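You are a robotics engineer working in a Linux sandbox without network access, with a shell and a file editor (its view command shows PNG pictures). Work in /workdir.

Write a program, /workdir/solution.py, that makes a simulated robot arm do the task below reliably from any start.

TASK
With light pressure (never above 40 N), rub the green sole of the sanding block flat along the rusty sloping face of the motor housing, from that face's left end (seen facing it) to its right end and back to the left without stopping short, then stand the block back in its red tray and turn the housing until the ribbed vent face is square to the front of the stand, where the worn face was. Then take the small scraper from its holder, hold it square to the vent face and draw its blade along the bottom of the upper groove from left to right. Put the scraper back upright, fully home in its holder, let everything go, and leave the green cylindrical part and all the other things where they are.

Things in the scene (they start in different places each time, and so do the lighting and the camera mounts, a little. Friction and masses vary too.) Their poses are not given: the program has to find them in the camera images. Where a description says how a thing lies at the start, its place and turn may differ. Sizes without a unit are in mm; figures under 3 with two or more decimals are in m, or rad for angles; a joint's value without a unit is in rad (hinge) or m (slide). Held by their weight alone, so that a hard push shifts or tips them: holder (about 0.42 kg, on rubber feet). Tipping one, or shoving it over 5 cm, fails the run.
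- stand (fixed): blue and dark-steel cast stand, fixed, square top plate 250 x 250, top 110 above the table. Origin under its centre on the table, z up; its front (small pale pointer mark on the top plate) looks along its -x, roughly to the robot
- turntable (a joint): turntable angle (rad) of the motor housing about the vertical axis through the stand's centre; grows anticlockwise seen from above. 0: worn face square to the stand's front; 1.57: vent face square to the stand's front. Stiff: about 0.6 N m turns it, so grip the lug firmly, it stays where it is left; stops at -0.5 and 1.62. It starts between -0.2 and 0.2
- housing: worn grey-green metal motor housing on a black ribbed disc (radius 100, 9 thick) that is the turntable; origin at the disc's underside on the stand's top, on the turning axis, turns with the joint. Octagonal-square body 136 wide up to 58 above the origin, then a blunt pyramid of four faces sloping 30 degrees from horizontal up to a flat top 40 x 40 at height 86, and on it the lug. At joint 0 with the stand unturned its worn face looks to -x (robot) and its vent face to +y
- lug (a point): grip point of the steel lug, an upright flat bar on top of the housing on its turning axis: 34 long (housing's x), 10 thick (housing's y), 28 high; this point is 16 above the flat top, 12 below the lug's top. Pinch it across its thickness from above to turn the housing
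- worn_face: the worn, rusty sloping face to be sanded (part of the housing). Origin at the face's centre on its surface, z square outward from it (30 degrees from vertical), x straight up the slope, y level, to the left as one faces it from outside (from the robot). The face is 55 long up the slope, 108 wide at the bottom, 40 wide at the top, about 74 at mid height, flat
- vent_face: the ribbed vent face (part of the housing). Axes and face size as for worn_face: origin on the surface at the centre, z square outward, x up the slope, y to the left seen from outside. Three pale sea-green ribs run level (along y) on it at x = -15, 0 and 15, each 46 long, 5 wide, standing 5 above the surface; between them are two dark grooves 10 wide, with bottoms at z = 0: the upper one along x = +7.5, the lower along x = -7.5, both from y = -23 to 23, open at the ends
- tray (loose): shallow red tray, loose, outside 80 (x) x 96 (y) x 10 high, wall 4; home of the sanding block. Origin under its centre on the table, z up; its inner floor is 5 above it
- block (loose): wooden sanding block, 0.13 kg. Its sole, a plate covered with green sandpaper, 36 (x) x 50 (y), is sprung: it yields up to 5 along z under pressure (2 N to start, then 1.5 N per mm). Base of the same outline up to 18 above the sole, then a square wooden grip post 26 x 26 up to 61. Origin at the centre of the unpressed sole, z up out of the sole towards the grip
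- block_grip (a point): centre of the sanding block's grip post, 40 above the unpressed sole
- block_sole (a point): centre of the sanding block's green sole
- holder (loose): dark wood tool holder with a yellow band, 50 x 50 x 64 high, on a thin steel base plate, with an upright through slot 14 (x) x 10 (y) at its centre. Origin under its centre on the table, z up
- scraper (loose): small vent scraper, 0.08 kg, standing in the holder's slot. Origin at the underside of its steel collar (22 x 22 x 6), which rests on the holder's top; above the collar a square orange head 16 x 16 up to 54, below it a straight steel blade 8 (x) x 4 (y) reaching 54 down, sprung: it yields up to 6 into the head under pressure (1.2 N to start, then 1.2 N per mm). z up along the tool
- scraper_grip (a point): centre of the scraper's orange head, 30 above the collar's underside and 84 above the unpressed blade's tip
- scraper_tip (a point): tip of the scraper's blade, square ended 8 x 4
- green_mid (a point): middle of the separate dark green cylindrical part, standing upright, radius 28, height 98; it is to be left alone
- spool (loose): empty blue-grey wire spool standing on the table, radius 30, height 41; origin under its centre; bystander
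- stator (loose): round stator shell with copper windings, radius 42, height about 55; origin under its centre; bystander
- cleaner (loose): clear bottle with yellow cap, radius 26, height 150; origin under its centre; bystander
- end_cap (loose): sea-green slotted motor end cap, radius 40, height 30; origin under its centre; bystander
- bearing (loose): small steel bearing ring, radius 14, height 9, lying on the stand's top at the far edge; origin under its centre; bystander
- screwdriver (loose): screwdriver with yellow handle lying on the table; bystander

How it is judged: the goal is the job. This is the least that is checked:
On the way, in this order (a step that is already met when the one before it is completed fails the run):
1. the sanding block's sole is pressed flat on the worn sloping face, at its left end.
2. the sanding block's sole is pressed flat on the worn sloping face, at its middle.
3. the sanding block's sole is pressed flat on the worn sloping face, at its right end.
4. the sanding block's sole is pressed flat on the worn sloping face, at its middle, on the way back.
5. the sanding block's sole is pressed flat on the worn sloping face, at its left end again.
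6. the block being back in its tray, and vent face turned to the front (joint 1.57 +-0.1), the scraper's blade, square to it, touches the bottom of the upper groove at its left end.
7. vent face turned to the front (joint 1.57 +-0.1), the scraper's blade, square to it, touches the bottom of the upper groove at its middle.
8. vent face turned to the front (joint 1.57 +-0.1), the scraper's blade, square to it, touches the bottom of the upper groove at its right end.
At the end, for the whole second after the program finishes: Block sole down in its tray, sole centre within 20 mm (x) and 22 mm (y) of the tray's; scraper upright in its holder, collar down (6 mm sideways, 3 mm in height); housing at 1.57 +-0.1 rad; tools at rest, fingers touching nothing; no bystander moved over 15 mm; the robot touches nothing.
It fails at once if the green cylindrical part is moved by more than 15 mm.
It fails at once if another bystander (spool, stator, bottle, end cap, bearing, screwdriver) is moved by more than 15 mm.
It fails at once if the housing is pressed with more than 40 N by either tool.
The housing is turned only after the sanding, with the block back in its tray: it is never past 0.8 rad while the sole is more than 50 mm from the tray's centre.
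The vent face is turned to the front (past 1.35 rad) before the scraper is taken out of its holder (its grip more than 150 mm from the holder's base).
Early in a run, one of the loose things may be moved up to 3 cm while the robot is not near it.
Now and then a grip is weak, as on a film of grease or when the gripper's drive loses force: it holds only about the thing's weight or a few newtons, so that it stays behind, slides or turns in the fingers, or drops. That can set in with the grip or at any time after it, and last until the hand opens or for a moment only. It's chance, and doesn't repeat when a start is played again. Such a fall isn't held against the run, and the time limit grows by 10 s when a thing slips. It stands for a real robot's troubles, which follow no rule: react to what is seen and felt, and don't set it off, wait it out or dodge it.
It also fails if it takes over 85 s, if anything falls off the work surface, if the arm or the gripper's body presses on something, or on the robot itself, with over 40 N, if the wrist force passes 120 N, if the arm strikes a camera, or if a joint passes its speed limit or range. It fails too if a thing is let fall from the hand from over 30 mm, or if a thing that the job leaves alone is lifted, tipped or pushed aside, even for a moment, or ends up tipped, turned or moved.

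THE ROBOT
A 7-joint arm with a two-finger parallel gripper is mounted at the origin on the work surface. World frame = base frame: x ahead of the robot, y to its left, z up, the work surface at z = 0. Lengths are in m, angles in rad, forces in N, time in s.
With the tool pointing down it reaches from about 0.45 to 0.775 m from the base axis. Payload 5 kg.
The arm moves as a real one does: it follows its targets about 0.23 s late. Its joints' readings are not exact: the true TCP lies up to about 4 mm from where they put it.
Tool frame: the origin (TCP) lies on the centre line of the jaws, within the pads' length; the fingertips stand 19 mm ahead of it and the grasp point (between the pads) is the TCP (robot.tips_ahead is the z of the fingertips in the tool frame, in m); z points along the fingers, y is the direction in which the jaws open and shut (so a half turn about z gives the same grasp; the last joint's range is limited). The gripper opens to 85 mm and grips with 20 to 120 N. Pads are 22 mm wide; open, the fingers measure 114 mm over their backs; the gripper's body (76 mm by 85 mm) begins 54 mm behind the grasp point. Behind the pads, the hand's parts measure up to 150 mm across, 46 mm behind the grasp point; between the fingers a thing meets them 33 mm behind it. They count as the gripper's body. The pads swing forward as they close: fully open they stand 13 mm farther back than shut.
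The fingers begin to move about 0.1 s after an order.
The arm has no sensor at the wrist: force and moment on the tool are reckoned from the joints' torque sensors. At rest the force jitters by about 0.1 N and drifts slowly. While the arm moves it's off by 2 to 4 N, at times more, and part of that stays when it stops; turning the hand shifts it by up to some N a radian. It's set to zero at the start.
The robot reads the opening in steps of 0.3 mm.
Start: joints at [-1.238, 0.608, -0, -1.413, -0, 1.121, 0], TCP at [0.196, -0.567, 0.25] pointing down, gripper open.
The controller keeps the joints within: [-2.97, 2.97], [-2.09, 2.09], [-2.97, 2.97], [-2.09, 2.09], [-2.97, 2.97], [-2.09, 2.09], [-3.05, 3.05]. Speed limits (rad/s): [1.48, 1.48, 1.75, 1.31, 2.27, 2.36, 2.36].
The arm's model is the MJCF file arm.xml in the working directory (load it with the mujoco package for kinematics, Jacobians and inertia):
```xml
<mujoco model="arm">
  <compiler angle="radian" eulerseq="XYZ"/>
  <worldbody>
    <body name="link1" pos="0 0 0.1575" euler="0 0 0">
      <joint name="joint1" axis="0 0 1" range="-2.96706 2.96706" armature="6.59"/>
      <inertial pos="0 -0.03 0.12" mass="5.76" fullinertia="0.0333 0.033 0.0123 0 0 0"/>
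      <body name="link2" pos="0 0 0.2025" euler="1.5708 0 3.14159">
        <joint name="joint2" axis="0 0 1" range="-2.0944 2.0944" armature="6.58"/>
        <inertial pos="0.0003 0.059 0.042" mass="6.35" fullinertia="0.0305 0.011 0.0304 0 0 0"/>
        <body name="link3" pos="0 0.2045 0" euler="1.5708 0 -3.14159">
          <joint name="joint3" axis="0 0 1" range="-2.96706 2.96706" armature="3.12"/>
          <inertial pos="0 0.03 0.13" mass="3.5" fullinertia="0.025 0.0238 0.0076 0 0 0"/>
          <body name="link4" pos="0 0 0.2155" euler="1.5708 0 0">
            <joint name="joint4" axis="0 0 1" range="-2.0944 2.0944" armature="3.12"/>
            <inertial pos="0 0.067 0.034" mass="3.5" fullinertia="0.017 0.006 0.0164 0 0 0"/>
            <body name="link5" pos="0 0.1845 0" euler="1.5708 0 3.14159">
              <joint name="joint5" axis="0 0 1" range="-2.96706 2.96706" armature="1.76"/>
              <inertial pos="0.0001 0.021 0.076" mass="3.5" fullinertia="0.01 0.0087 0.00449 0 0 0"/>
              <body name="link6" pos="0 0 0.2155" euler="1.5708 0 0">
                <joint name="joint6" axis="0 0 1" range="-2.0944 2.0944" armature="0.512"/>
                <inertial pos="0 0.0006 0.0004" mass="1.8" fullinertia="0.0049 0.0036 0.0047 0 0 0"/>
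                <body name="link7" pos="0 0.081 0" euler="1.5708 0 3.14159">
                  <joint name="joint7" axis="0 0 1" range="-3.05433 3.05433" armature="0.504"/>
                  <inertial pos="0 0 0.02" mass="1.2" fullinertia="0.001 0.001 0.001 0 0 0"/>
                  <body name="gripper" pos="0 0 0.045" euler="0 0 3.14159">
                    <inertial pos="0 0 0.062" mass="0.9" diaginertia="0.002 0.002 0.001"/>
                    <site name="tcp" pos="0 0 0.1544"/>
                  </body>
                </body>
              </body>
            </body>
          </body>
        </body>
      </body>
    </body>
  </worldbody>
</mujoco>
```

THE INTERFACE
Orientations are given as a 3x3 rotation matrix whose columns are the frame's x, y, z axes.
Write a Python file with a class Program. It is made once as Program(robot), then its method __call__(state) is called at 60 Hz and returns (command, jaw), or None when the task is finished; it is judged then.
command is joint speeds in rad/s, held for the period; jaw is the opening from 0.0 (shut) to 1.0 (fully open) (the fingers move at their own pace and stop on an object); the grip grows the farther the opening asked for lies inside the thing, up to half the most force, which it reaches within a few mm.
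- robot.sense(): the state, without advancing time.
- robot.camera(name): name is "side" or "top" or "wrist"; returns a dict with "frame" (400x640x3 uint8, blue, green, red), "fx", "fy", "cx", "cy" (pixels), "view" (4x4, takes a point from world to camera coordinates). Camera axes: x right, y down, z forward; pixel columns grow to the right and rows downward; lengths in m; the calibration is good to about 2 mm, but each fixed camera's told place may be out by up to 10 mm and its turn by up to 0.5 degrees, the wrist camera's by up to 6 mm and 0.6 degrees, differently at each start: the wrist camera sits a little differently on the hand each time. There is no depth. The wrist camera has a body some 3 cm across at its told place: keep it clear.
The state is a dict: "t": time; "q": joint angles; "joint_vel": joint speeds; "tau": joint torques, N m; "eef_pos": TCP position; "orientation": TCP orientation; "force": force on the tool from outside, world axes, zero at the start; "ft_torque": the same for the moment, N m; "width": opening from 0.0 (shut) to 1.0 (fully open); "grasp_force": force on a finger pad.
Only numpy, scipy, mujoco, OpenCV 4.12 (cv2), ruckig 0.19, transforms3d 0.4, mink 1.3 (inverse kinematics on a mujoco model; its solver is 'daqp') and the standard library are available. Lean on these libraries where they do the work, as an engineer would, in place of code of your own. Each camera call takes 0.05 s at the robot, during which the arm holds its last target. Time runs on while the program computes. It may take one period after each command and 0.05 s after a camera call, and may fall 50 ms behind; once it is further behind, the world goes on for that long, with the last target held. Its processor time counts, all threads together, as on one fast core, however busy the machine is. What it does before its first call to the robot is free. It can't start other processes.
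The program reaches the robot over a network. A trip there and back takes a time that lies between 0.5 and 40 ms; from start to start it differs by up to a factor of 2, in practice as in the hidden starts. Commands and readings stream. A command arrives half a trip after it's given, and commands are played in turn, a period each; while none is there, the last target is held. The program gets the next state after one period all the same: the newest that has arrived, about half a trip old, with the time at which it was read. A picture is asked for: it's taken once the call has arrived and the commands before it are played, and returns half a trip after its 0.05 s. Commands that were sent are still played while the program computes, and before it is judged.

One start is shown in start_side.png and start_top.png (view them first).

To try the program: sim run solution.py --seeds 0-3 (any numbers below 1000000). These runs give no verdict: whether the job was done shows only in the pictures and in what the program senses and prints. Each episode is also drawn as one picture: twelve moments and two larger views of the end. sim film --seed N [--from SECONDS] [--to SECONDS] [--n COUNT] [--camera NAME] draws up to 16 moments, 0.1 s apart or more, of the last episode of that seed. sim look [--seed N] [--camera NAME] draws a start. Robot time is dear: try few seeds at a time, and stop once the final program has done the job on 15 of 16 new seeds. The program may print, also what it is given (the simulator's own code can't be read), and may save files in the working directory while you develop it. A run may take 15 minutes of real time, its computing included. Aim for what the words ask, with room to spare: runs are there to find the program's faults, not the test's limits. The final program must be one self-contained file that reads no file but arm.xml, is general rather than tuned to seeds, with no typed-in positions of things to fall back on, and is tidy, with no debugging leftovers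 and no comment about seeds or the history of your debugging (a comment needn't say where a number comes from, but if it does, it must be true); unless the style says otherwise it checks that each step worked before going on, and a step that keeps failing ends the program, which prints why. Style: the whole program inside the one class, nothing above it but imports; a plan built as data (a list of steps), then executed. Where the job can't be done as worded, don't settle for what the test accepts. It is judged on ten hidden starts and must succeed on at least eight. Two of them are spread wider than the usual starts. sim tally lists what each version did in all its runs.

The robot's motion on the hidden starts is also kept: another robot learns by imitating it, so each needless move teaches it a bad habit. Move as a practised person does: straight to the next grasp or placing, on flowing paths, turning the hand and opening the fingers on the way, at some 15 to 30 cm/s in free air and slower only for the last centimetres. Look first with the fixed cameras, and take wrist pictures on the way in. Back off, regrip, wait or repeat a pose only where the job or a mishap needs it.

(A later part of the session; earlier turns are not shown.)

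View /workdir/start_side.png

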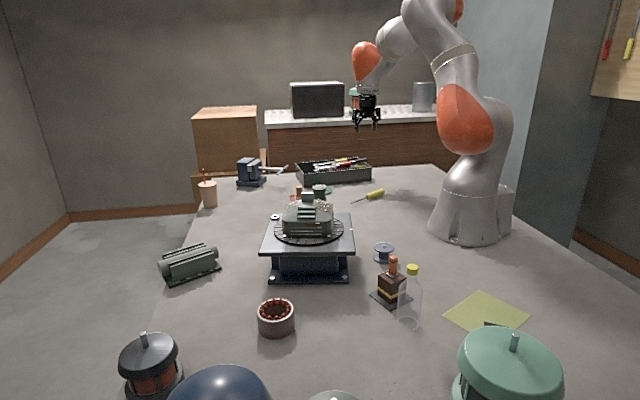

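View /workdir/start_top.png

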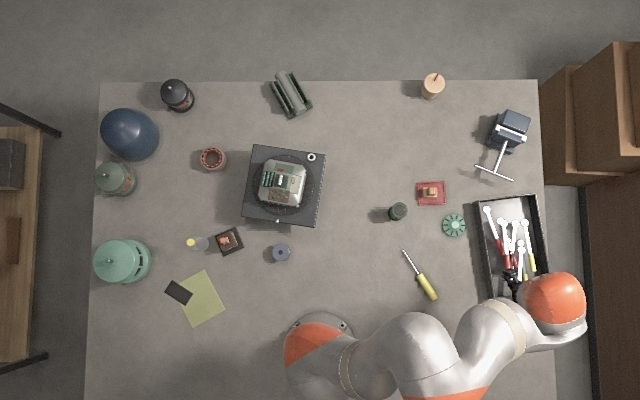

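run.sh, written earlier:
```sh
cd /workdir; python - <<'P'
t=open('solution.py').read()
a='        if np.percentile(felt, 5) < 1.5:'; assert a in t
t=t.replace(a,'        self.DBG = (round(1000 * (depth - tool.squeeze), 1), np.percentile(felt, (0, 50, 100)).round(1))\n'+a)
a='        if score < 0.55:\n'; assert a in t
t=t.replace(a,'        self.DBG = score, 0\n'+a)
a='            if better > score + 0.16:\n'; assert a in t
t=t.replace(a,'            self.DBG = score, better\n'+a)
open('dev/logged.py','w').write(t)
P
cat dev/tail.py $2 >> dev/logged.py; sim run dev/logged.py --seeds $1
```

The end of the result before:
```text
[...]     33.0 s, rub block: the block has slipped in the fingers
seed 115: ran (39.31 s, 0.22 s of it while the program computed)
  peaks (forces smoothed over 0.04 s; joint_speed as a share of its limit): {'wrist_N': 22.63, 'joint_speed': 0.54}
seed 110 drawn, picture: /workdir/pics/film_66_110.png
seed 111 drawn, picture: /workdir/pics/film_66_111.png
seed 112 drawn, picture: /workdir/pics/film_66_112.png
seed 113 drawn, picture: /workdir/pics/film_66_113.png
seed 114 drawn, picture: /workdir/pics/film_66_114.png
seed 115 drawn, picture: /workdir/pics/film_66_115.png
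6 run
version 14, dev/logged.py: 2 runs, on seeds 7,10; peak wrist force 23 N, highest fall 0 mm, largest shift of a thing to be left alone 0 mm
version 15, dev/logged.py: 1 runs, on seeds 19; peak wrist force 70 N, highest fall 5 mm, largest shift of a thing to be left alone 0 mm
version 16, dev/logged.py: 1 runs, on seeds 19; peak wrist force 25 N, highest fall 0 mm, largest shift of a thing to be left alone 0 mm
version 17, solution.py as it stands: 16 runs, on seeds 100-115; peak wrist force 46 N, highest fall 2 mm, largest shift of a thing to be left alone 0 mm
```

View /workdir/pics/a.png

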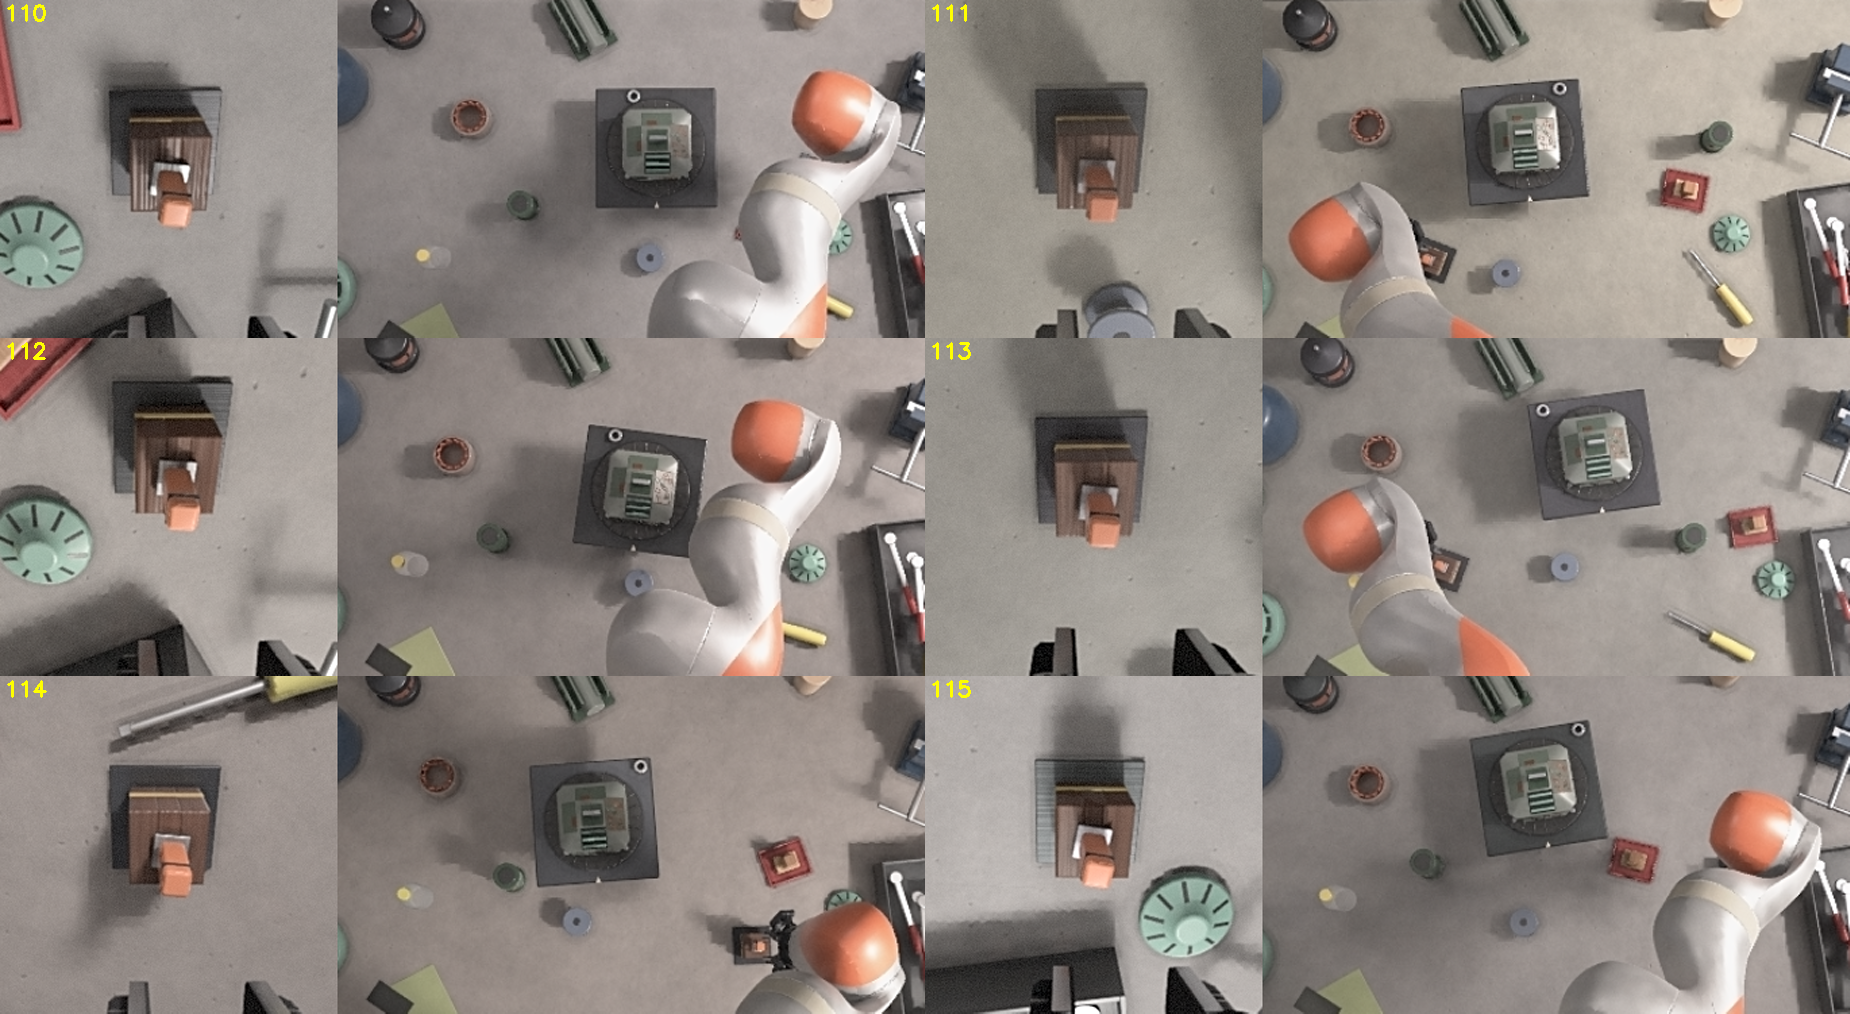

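```bash
cd /workdir && cp solution.py dev/v17.py && cat > dev/x_stop.py <<'E'


_Q = Program
class Program(_Q):
    def __call__(s, st):
        if st['t'] > 16 or s.step == 'turn':
            s.dump(); return None
        return super().__call__(st)
E
bash dev/run.sh 114 dev/x_stop.py; T=$(ls -t data/r_*.pkl | head -1 | sed 's/data.r_//;s/.pkl//'); OMP_NUM_THREADS=1 python dev/show.py $T
```

View /workdir/pics/a.png

```text
seed 114: ran (17.32 s, 0.12 s of it while the program computed)
  peaks (forces smoothed over 0.04 s; joint_speed as a share of its limit): {'wrist_N': 3.97, 'joint_speed': 0.44}
  printed:
    4.9 s, rub block: the block has slipped in the fingers
    minq {'block': 0.72, 'housing': 0.65, 'tray': 0.59} turn 0.034
    grips 0.44/0.6 0.71 0.53/0.66 0.7 0.67 pads 0.99
    tag 558_43 0.0:survey 0.0:take block 4.2:rub block 4.9:restore block 4.9:stow block 9.8:take block 12.0:rub block
seed 114 drawn, picture: /workdir/pics/film_67_114.png
1 run
  0.0 +0.00 survey        pads     q=0.99 [ 195.4 -565.3  245.6] -1.236 
  0.0 +0.00 survey        stand    q=0.99 [557.5  43.4 110. ] 0.087 
  0.0 +0.00 survey        tray     q=0.71 [ 490.1 -366.1   -0. ] 0.351 
  0.0 +0.00 survey        holder   q=0.90 [ 311.6 -294.9    0. ] 0.057 
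  1.7 +0.15 take block    tray     q=0.97 [ 496.2 -346.7   -0.2] 0.343 
  1.7 +0.25 take block    block    q=0.76 [ 503.3 -350.4   44.9] 0.437 
  2.5 +0.12 take block    tray     q=0.71 [ 495.6 -346.6    0.2] 0.343 
  2.5 +0.19 take block    block    q=0.72 [ 502.8 -349.6   44.9] 0.437 
  4.5 +0.43 rub block     block    q=1.00 [ 495.3 -353.    44.3] 0.437 [0.44, 0.6, 1.0, 1.2, 24.6, 5.3]
  4.9 +0.09 stow block    block    q=1.00 [ 496.1 -353.1  150.4] 0.436 [0.71, 0.0, 1.0, 1.2, 24.6, 5.3]
  4.9 +0.16 stow block    tray     q=0.62 [ 499.1 -345.    -0.1] 0.343 
  5.6 +0.10 stow block    tray     q=0.73 [ 496.2 -349.7   -0.6] 0.344 
  9.4 +0.22 stow block    tray     q=0.83 [ 496.3 -349.9   -0.2] 0.346 
  9.4 +0.36 stow block    block    q=0.73 [ 506.9 -345.4   44.8] 0.412 
  9.8 +0.17 take block    tray     q=0.90 [ 496.2 -349.7   -0.6] 0.345 
  9.8 +0.30 take block    block    q=0.82 [ 506.  -345.6   44.4] 0.408 
 10.3 +0.13 take block    tray     q=0.59 [ 499.  -345.1   -0.3] 0.343 
 10.3 +0.22 take block    block    q=0.82 [ 506.7 -346.    44.4] 0.409 
 12.3 +0.47 rub block     block    q=1.00 [ 506.6 -345.9   65.6] 0.409 [0.53, 0.66, 0.0, 1.1, 2.8, 22.0]
 13.8 +0.08 rub block     block    q=1.00 [ 521.3 -110.1  251.3] 0.256 [0.7, 0.0, 0.0, 1.1, 2.8, 22.0]
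 13.8 +0.28 rub block     housing  q=0.65 [564.8  56.5 107. ] 0.112 
 14.7 +0.09 rub block     block    q=1.00 [466.2  76.  270.7] 0.115 [0.67, 0.0, 0.0, 1.1, 2.8, 22.0]
 14.7 +0.12 rub block     housing  q=0.82 [564.3  55.3 109.8] 0.121
```

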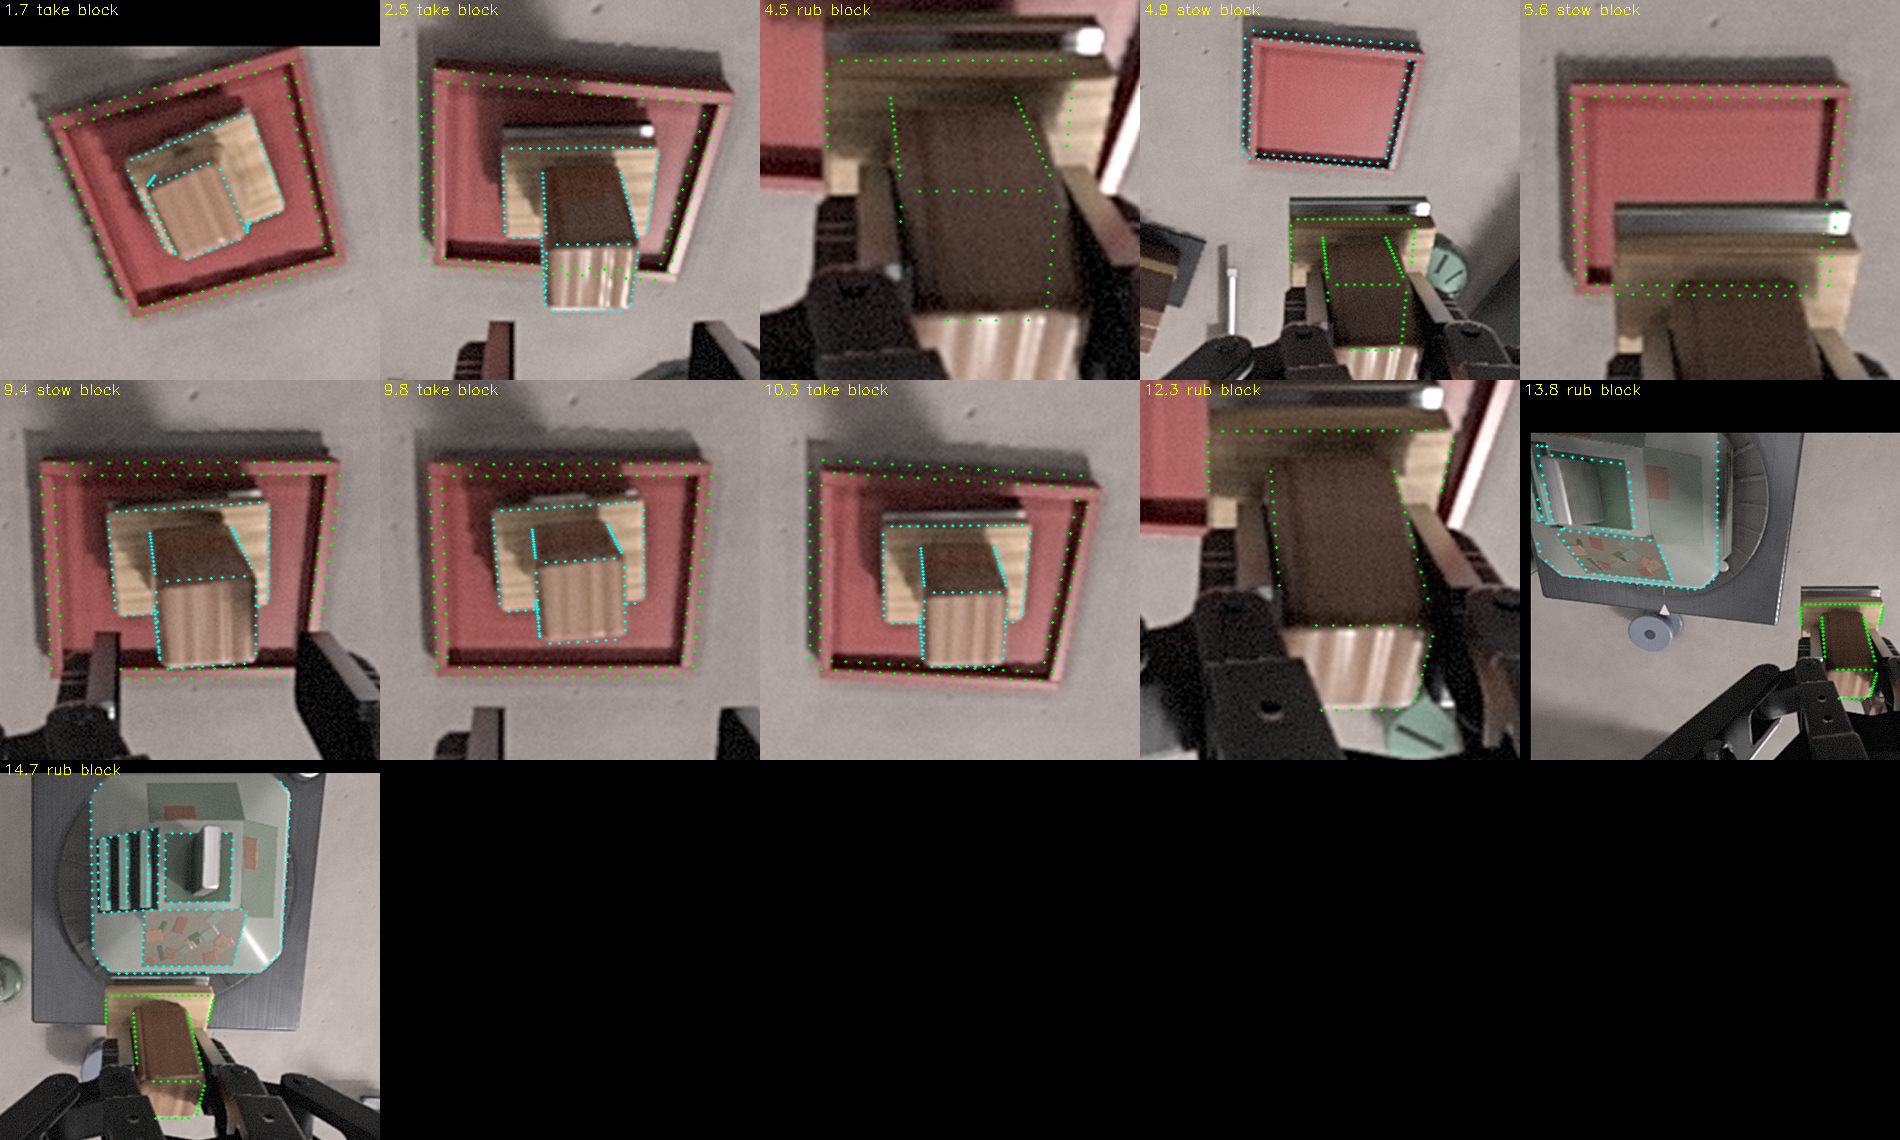

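```bash
cd /workdir && cp data/r_558_43.pkl data/f_114.pkl && cat > dev/t17.py <<'E'
import sys,glob; sys.path[:0]=['.','dev']
import numpy as np, pickle, cv2
src=open('solution.py').read()
src=src.replace("if score < 0.55:\n","if True:\n")
i=src.index("            if better > score + 0.16"); src=src[:i]+"            self.DBG=score,better,grip,maps,low,high,_0; return\n"+src[i:]
src=src.replace("score, _ = yield from best_near(self.grip, (4","score, _0 = yield from best_near(self.grip, (4")
exec(src)
np.set_printoptions(precision=1,suppress=True,linewidth=170,sign=' ')
s=Program(None)
vec=lambda g:np.array([g[0,3]*1000,g[2,3]*1000,np.degrees(s.pitch(g))])
for fn in ['data/f_114.pkl','data/g_1.pkl','data/f_drop1.pkl','data/f_19.pkl']+sorted(glob.glob('data/r_*.pkl')):
  D=pickle.load(open(fn,'rb'))
  for p in D['pics']:
    name,g,q=p['grip']
    if not name or p['step']=='seated' or 'hand' not in p: continue
    true=g
    if 'g_' in fn: g=s.gripped(.0008,.003,.262)
    if '114' in fn or '558' in fn: g=true=s.gripped(.0011,.0028,np.radians(22))
    s.held,s.quarter=name,q; s.slipped=False; s.grip=g; s.state={'width':p['w']/.085}; p['screens']=[(s.finger_hulls(),p['hand'])]
    s.complete(s.see_grip(p)); a,b,g2,maps,low,high,g1=s.DBG
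    def edge(g):
        m=s.complete(s.search(p,s.shapes[name],[p['hand']@g@q],0.001)); return m[0][0] if m else 0
    def qual(g): return s.complete(s.fit(p,name,[p['hand']@g@q],0.001,(.001,.001,.001,.01,.01,.01)))[1]
    if b>a+.08 or a<.45: print(fn[5:-4],round(p['t'],1),name,'true',vec(true)-vec(g),'free',vec(g2)-vec(g),f'{a:.2f} {b:.2f}','MOVED' if b>a+.16 else '     ',f'edge {edge(g):.2f} {edge(g2):.2f}  qual {qual(g):.2f} {qual(g2):.2f}')
E
OMP_NUM_THREADS=1 python dev/t17.py
```

```text
f_114 4.5 block true [ 0.  0.  0.] free [  0.   21.8 -16.7] 0.44 0.60 MOVED edge 0.90 0.76  qual 0.61 0.27
f_114 4.9 block true [ 0.  0.  0.] free [ -0.4  22.3 -16.7] 0.59 0.71       edge 0.92 0.71  qual 0.62 0.31
f_114 12.3 block true [ 0.  0.  0.] free [  0.2  21.  -16.7] 0.53 0.66       edge 0.93 0.75  qual 0.69 0.30
g_1 12.2 block true [ 1.5  5.7 -0. ] free [ 2.2  4.9  1.8] 0.47 0.72 MOVED edge 0.71 0.89  qual 0.37 0.67
g_1 15.7 block true [ 3.9 14.4 -0. ] free [  1.4  19.3   5.2] 0.33 0.74 MOVED edge 0.62 0.94  qual 0.30 0.68
g_1 19.4 block true [ -0.8   0.  -15. ] free [ -2.    1.3 -14.2] 0.50 0.69 MOVED edge 0.82 0.91  qual 0.48 0.78
g_1 23.6 block true [ 0.7 -0.4 15. ] free [ 2.4 -2.8 16.7] 0.50 0.70 MOVED edge 0.82 0.94  qual 0.39 0.62
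g_1 27.9 block true [  1.5   4.8 -27. ] free [  3.    1.3 -25.8] 0.28 0.64 MOVED edge 0.71 0.87  qual 0.34 0.66
g_1 32.5 block true [-1.5  0.7 27. ] free [-3.  14.3 29.2] 0.54 0.71 MOVED edge 0.79 0.80  qual 0.53 0.33
g_1 47.6 scraper true [ 1.5  5.7 -0. ] free [-0.8  9.6 -0.1] 0.46 0.66 MOVED edge 0.85 1.01  qual 0.37 0.58
g_1 51.0 scraper true [ 3.9 14.4 -0. ] free [  2.8  16.4   1.7] 0.29 0.64 MOVED edge 0.78 0.92  qual 0.35 0.64
g_1 54.8 scraper true [ -0.8   0.  -15. ] free [ 0.  -9.9 -8.1] 0.33 0.57 MOVED edge 0.61 0.83  qual 0.39 0.32
g_1 58.8 scraper true [ 0.7 -0.4 15. ] free [-0.2 -0.2 18.4] 0.27 0.64 MOVED edge 0.92 0.94  qual 0.27 0.72
g_1 63.0 scraper true [  1.5   4.8 -27. ] free [ -2.2  11.5 -22.3] 0.14 0.45 MOVED edge 0.55 0.72  qual 0.43 0.51
g_1 67.3 scraper true [-1.5  0.7 27. ] free [ 1.2 -4.2 21.9] 0.30 0.65 MOVED edge 0.87 0.81  qual 0.56 0.53
f_drop1 7.5 block true [ 0.  0.  0.] free [  0.6  21.8  30.6] 0.06 0.20       edge 0.08 0.14  qual 0.11 0.08
f_drop1 21.0 block true [ 0.  0.  0.] free [ 0.  -7.   0.5] 0.51 0.68 MOVED edge 0.68 0.71  qual 0.27 0.38
f_drop1 47.7 scraper true [ 0.  0.  0.] free [  5.4  21.   27. ] -0.04 0.16 MOVED edge 0.31 0.34  qual 0.36 0.30
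f_19 42.0 block true [ 0.  0.  0.] free [ 1.6 -2.9 -7.3] 0.64 0.74       edge 0.95 0.87  qual 0.74 0.42
r_558_43 4.5 block true [ 0.  0.  0.] free [  0.   21.8 -16.7] 0.44 0.60 MOVED edge 0.90 0.76  qual 0.61 0.27
r_558_43 4.9 block true [ 0.  0.  0.] free [ -0.4  22.3 -16.7] 0.59 0.71       edge 0.92 0.71  qual 0.62 0.31
r_558_43 12.3 block true [ 0.  0.  0.] free [  0.2  21.  -16.7] 0.53 0.66       edge 0.93 0.75  qual 0.69 0.30
r_612_-70 7.5 block true [ 0.  0.  0.] free [  0.6  21.8  30.6] 0.06 0.20       edge 0.08 0.14  qual 0.11 0.08
r_612_-70 21.0 block true [ 0.  0.  0.] free [ 0.  -7.   0.5] 0.51 0.68 MOVED edge 0.68 0.71  qual 0.27 0.38
r_612_-70 47.7 scraper true [ 0.  0.  0.] free [  5.4  21.   27. ] -0.04 0.16 MOVED edge 0.31 0.34  qual 0.36 0.30
r_629_91 4.4 block true [ 0.  0.  0.] free [ 1.   0.8  9.1] 0.45 0.52       edge 0.92 0.87  qual 0.71 0.53
r_669_89 13.6 scraper true [ 0.  0.  0.] free [-2.2 16.7  1.3] 0.30 0.67 MOVED edge 0.73 0.89  qual 0.49 0.79
```

```bash
cd /workdir && python - <<'E'
import sys; sys.path[:0]=['dev']
from ed import Ed
e=Ed()
e.r('''        score, _ = yield from best_near(self.grip, (4, 2, 1)''','''        def outline_score(grip):
            matches = yield from self.search(pic, shape, [hand @ grip @ self.quarter], 0.001)
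            return matches[0][0] if matches else 0.0

        score, _ = yield from best_near(self.grip, (4, 2, 1)''')
e.r('''            if better > score + 0.16:
''','''            # Glare can fake the marks, so a pose whose whole outline fits worse is marked down.
            loss = (yield from outline_score(self.grip)) - (yield from outline_score(grip))
            if better - max(loss, 0) > score + 0.16:
''')
e.r("        return score > 0.3\n","        return score > 0.25\n")
e.r('''        margin, beyond, creep = (0.014, 0.014, 0.011) if self.slipped else (0.005, 0.0, 0.025)
''','''        margin, creep = (0.014, 0.013) if self.slipped else (0.005, 0.025)
        beyond = margin if self.slipped and not tool.entry else 0.0     # a slot guides the tool the rest of the way
''')
e.r('''After a slip, its seat is felt for."""''','''After a slip, the last stretch is felt for slowly."""''')
e.save()
E
sed -i "s/a='            if better > score + 0.16:/a='            if better - max(loss, 0) > score + 0.16:/" dev/run.sh
cat > dev/t18.py <<'E'
import sys,glob; sys.path[:0]=['.','dev']
from solution import *; import pickle
s=Program(None)
for fn in ['data/f_114.pkl','data/g_1.pkl','data/f_19.pkl']+sorted(glob.glob('data/r_*.pkl')):
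  D=pickle.load(open(fn,'rb')); o=[]
  for p in D['pics']:
    name,g,q=p['grip']
    if not name or p['step']=='seated' or 'hand' not in p: continue
    if 'g_' in fn: g=s.gripped(.0008,.003,.262)
    if '114' in fn or '558' in fn: g=s.gripped(.0011,.0028,np.radians(22))
    s.held,s.quarter=name,q; s.slipped=False; s.grip=g; s.state={'width':p['w']/.085}; p['screens']=[(s.finger_hulls(),p['hand'])]
    ok=s.complete(s.see_grip(p)); o.append('M' if s.slipped else '.' if ok else 'X')
  print(fn,''.join(o))
E
OMP_NUM_THREADS=1 python dev/t18.py; sim run solution.py --seeds 114,200-204
```

```text
data/f_114.pkl ......
data/g_1.pkl ..MMMMMM..MMMMMM
data/f_19.pkl ......................
data/r_558_43.pkl ......
data/r_561_-93.pkl ...
data/r_571_-55.pkl ............
data/r_612_-6.pkl ............
data/r_612_-70.pkl .X..M........M......
data/r_626_87.pkl ............
data/r_627_-4.pkl ............
data/r_629_91.pkl ............
data/r_635_-84.pkl .
data/r_652_-4.pkl ............
data/r_669_89.pkl .M........
seed 114: ran (40.23 s, 0.22 s of it while the program computed)
  peaks (forces smoothed over 0.04 s; joint_speed as a share of its limit): {'wrist_N': 12.68, 'joint_speed': 0.52}
seed 200: ran (41.58 s, 0.17 s of it while the program computed)
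  peaks (forces smoothed over 0.04 s; joint_speed as a share of its limit): {'wrist_N': 9.04, 'joint_speed': 0.49}
  printed:
    25.6 s, take scraper: the grip has gone weak
seed 201: ran (37.49 s, 0.19 s of it while the program computed)
  peaks (forces smoothed over 0.04 s; joint_speed as a share of its limit): {'wrist_N': 17.08, 'joint_speed': 0.47}
seed 202: ran (41.93 s, 0.18 s of it while the program computed)
  peaks (forces smoothed over 0.04 s; joint_speed as a share of its limit): {'wrist_N': 14.7, 'joint_speed': 0.55}
seed 203: ran (39.26 s, 0.2 s of it while the program computed)
  peaks (forces smoothed over 0.04 s; joint_speed as a share of its limit): {'wrist_N': 22.09, 'joint_speed': 0.7}
seed 204: ran (37.5 s, 0.18 s of it while the program computed)
  peaks (forces smoothed over 0.04 s; joint_speed as a share of its limit): {'wrist_N': 8.43, 'joint_speed': 0.64}
seed 114 drawn, picture: /workdir/pics/film_73_114.png
seed 200 drawn, picture: /workdir/pics/film_73_200.png
seed 201 drawn, picture: /workdir/pics/film_73_201.png
seed 202 drawn, picture: /workdir/pics/film_73_202.png
seed 203 drawn, picture: /workdir/pics/film_73_203.png
seed 204 drawn, picture: /workdir/pics/film_73_204.png
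6 run
```

```bash
cd /workdir && sim run solution.py --seeds 205-210 | grep -v drawn; python dev/ends.py 200 201 202 203 204 205 206 207 208 209
```

View /workdir/pics/a.png

```text
seed 205: ran (40.63 s, 0.17 s of it while the program computed)
  peaks (forces smoothed over 0.04 s; joint_speed as a share of its limit): {'wrist_N': 15.82, 'joint_speed': 0.49}
seed 206: ran (44.74 s, 0.12 s of it while the program computed)
  peaks (forces smoothed over 0.04 s; joint_speed as a share of its limit): {'wrist_N': 14.85, 'joint_speed': 0.46}
  printed:
    6.1 s, rub block: the grip has gone weak
seed 207: ran (50.59 s, 0.13 s of it while the program computed)
  peaks (forces smoothed over 0.04 s; joint_speed as a share of its limit): {'wrist_N': 10.22, 'joint_speed': 0.75}
  printed:
    30.2 s, rub scraper: the grip has gone weak
seed 208: ran (40.49 s, 0.2 s of it while the program computed)
  peaks (forces smoothed over 0.04 s; joint_speed as a share of its limit): {'wrist_N': 17.64, 'joint_speed': 0.69}
seed 209: ran (40.12 s, 0.12 s of it while the program computed)
  peaks (forces smoothed over 0.04 s; joint_speed as a share of its limit): {'wrist_N': 16.4, 'joint_speed': 0.49}
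seed 210: ran (39.4 s, 0.08 s of it while the program computed)
  peaks (forces smoothed over 0.04 s; joint_speed as a share of its limit): {'wrist_N': 18.54, 'joint_speed': 0.57}
6 run
```

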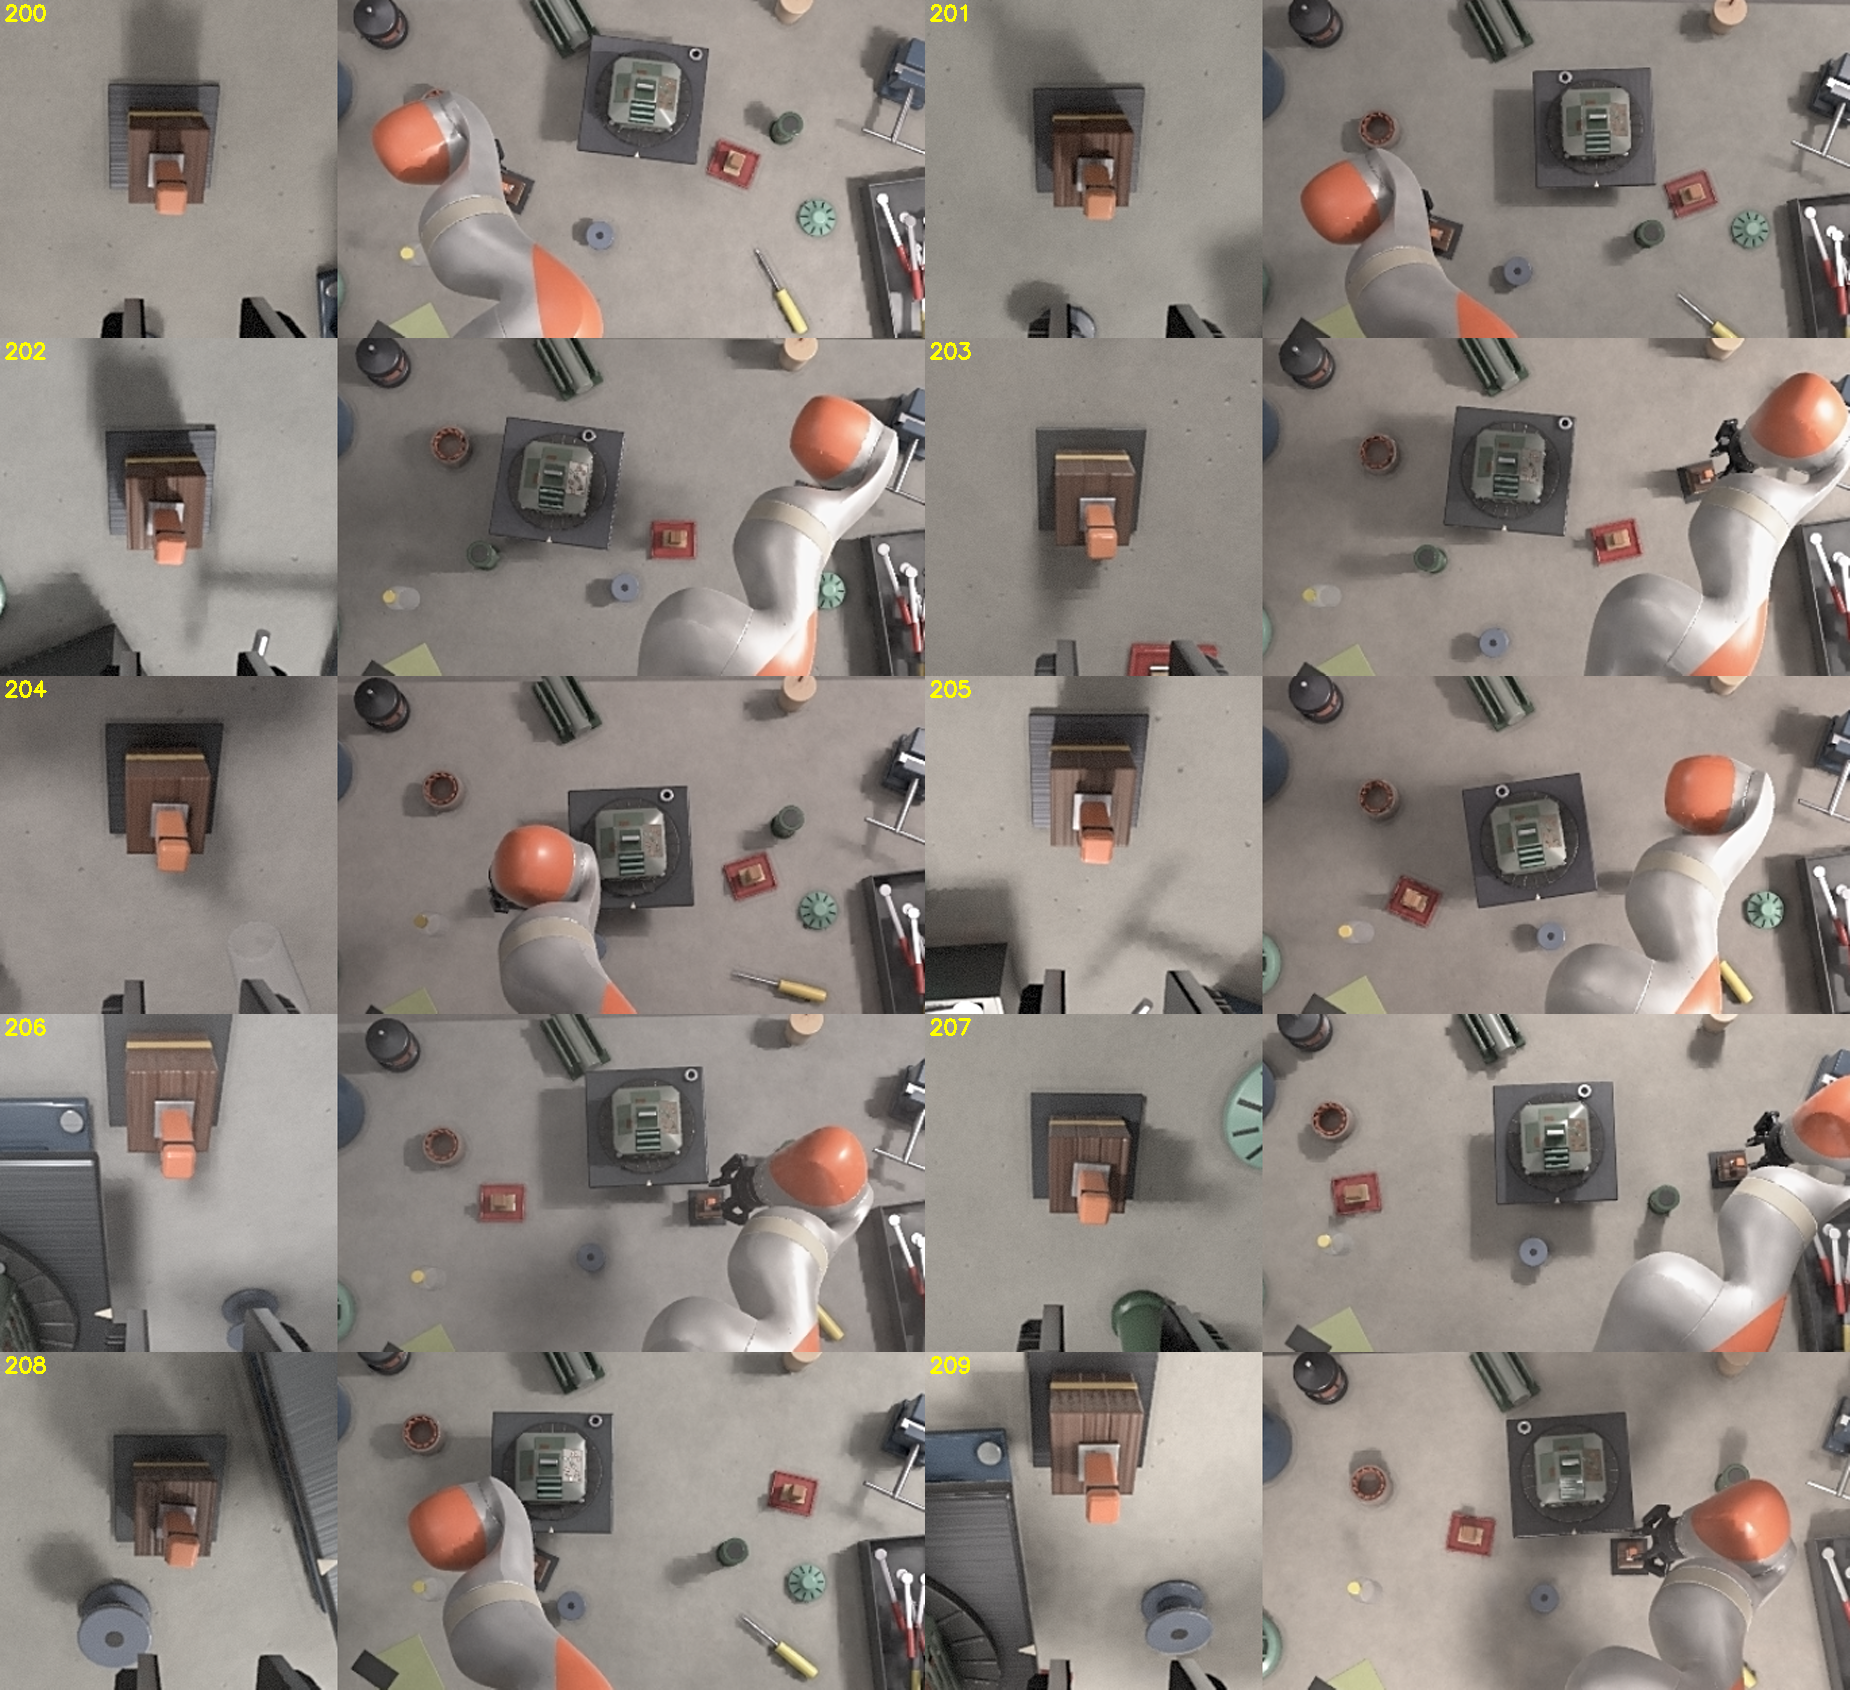

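```bash
cd /workdir && sim run solution.py --seeds 211-215 | grep -v drawn; python dev/ends.py 210 211 212 213 214 215; sim tally | tail -3; grep -n -i 'seed\|DBG\|open(' solution.py; awk 'length>125' solution.py | wc -l; wc -l solution.py
```

View /workdir/pics/a.png

```text
seed 211: ran (38.84 s, 0.23 s of it while the program computed)
  peaks (forces smoothed over 0.04 s; joint_speed as a share of its limit): {'wrist_N': 11.7, 'joint_speed': 0.42}
seed 212: ran (38.51 s, 0.2 s of it while the program computed)
  peaks (forces smoothed over 0.04 s; joint_speed as a share of its limit): {'wrist_N': 9.92, 'joint_speed': 0.72}
seed 213: ran (37.21 s, 0.2 s of it while the program computed)
  peaks (forces smoothed over 0.04 s; joint_speed as a share of its limit): {'wrist_N': 11.46, 'joint_speed': 0.61}
seed 214: ran (38.84 s, 0.22 s of it while the program computed)
  peaks (forces smoothed over 0.04 s; joint_speed as a share of its limit): {'wrist_N': 17.16, 'joint_speed': 0.47}
seed 215: ran (39.01 s, 0.18 s of it while the program computed)
  peaks (forces smoothed over 0.04 s; joint_speed as a share of its limit): {'wrist_N': 16.59, 'joint_speed': 0.51}
5 run
version 17, solution.py: 16 runs, on seeds 100-115; peak wrist force 46 N, highest fall 2 mm, largest shift of a thing to be left alone 0 mm
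version 18, dev/logged.py: 1 runs, on seeds 114; peak wrist force 4 N, highest fall 2 mm, largest shift of a thing to be left alone 0 mm
version 19, solution.py as it stands: 17 runs, on seeds 114,200-215; peak wrist force 22 N, highest fall 0 mm, largest shift of a thing to be left alone 0 mm
0
1191 solution.py
```

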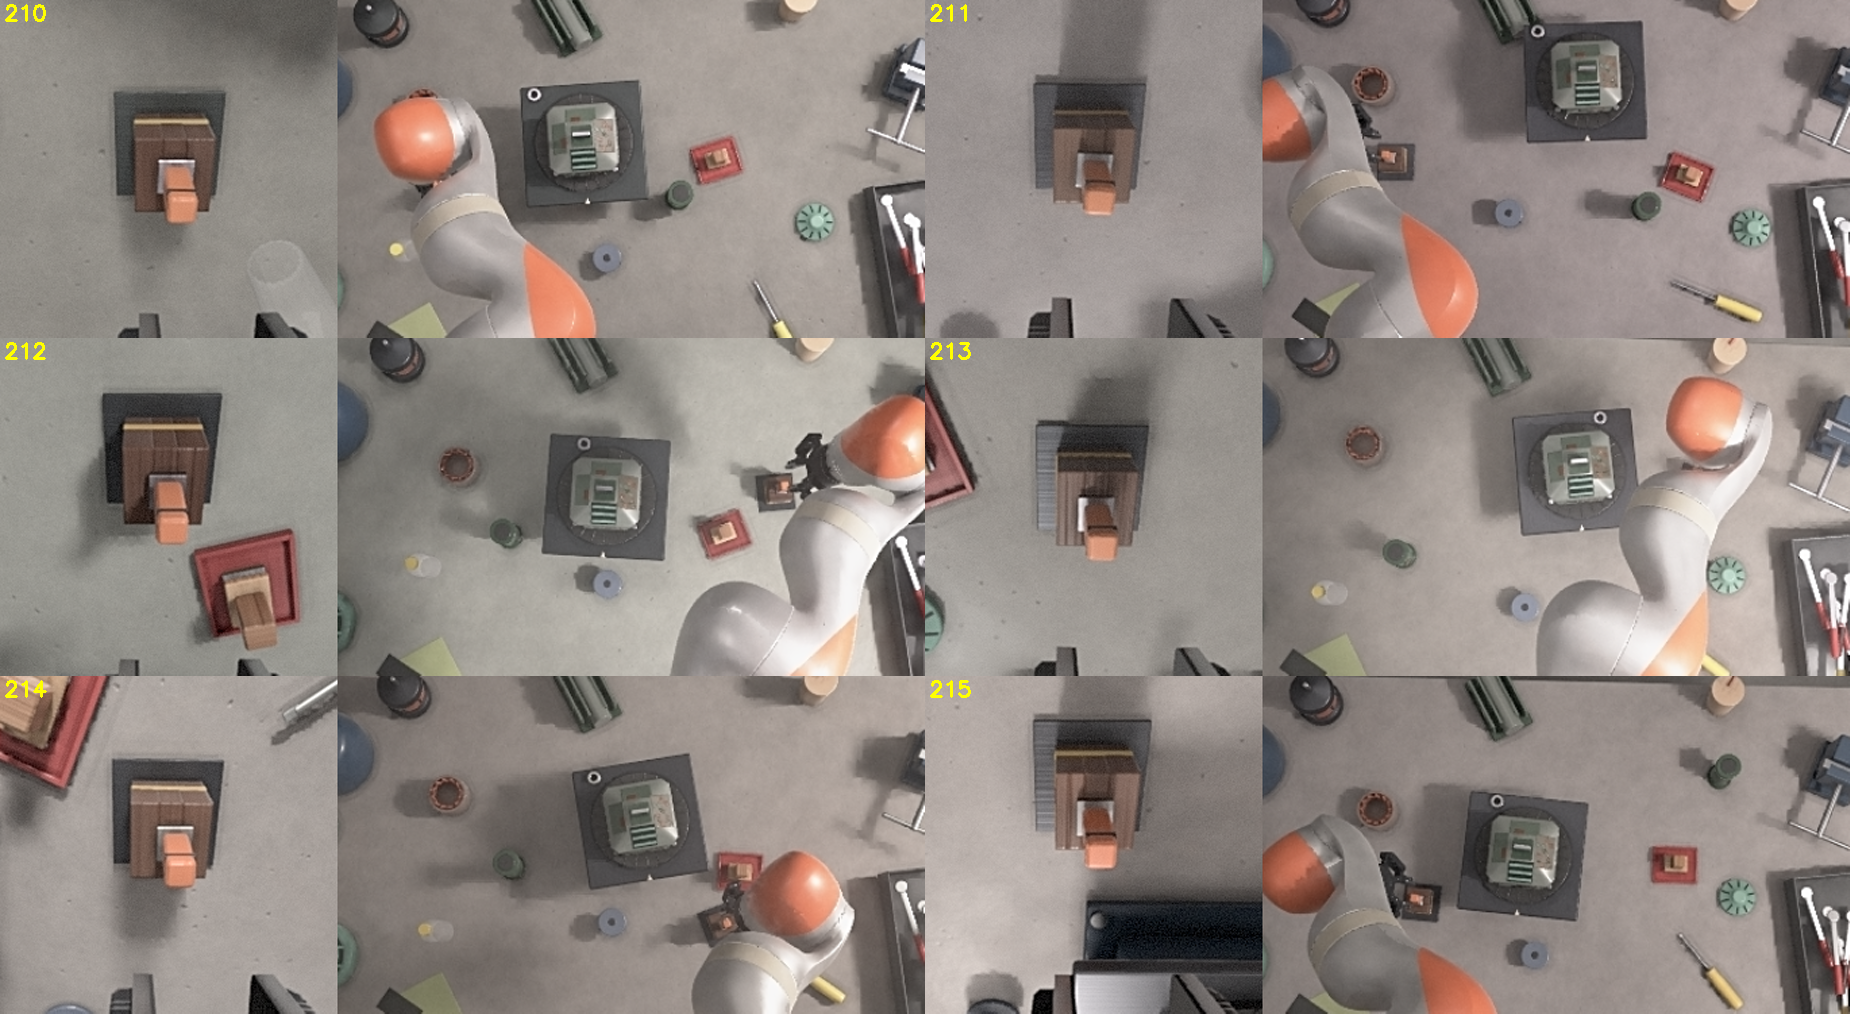

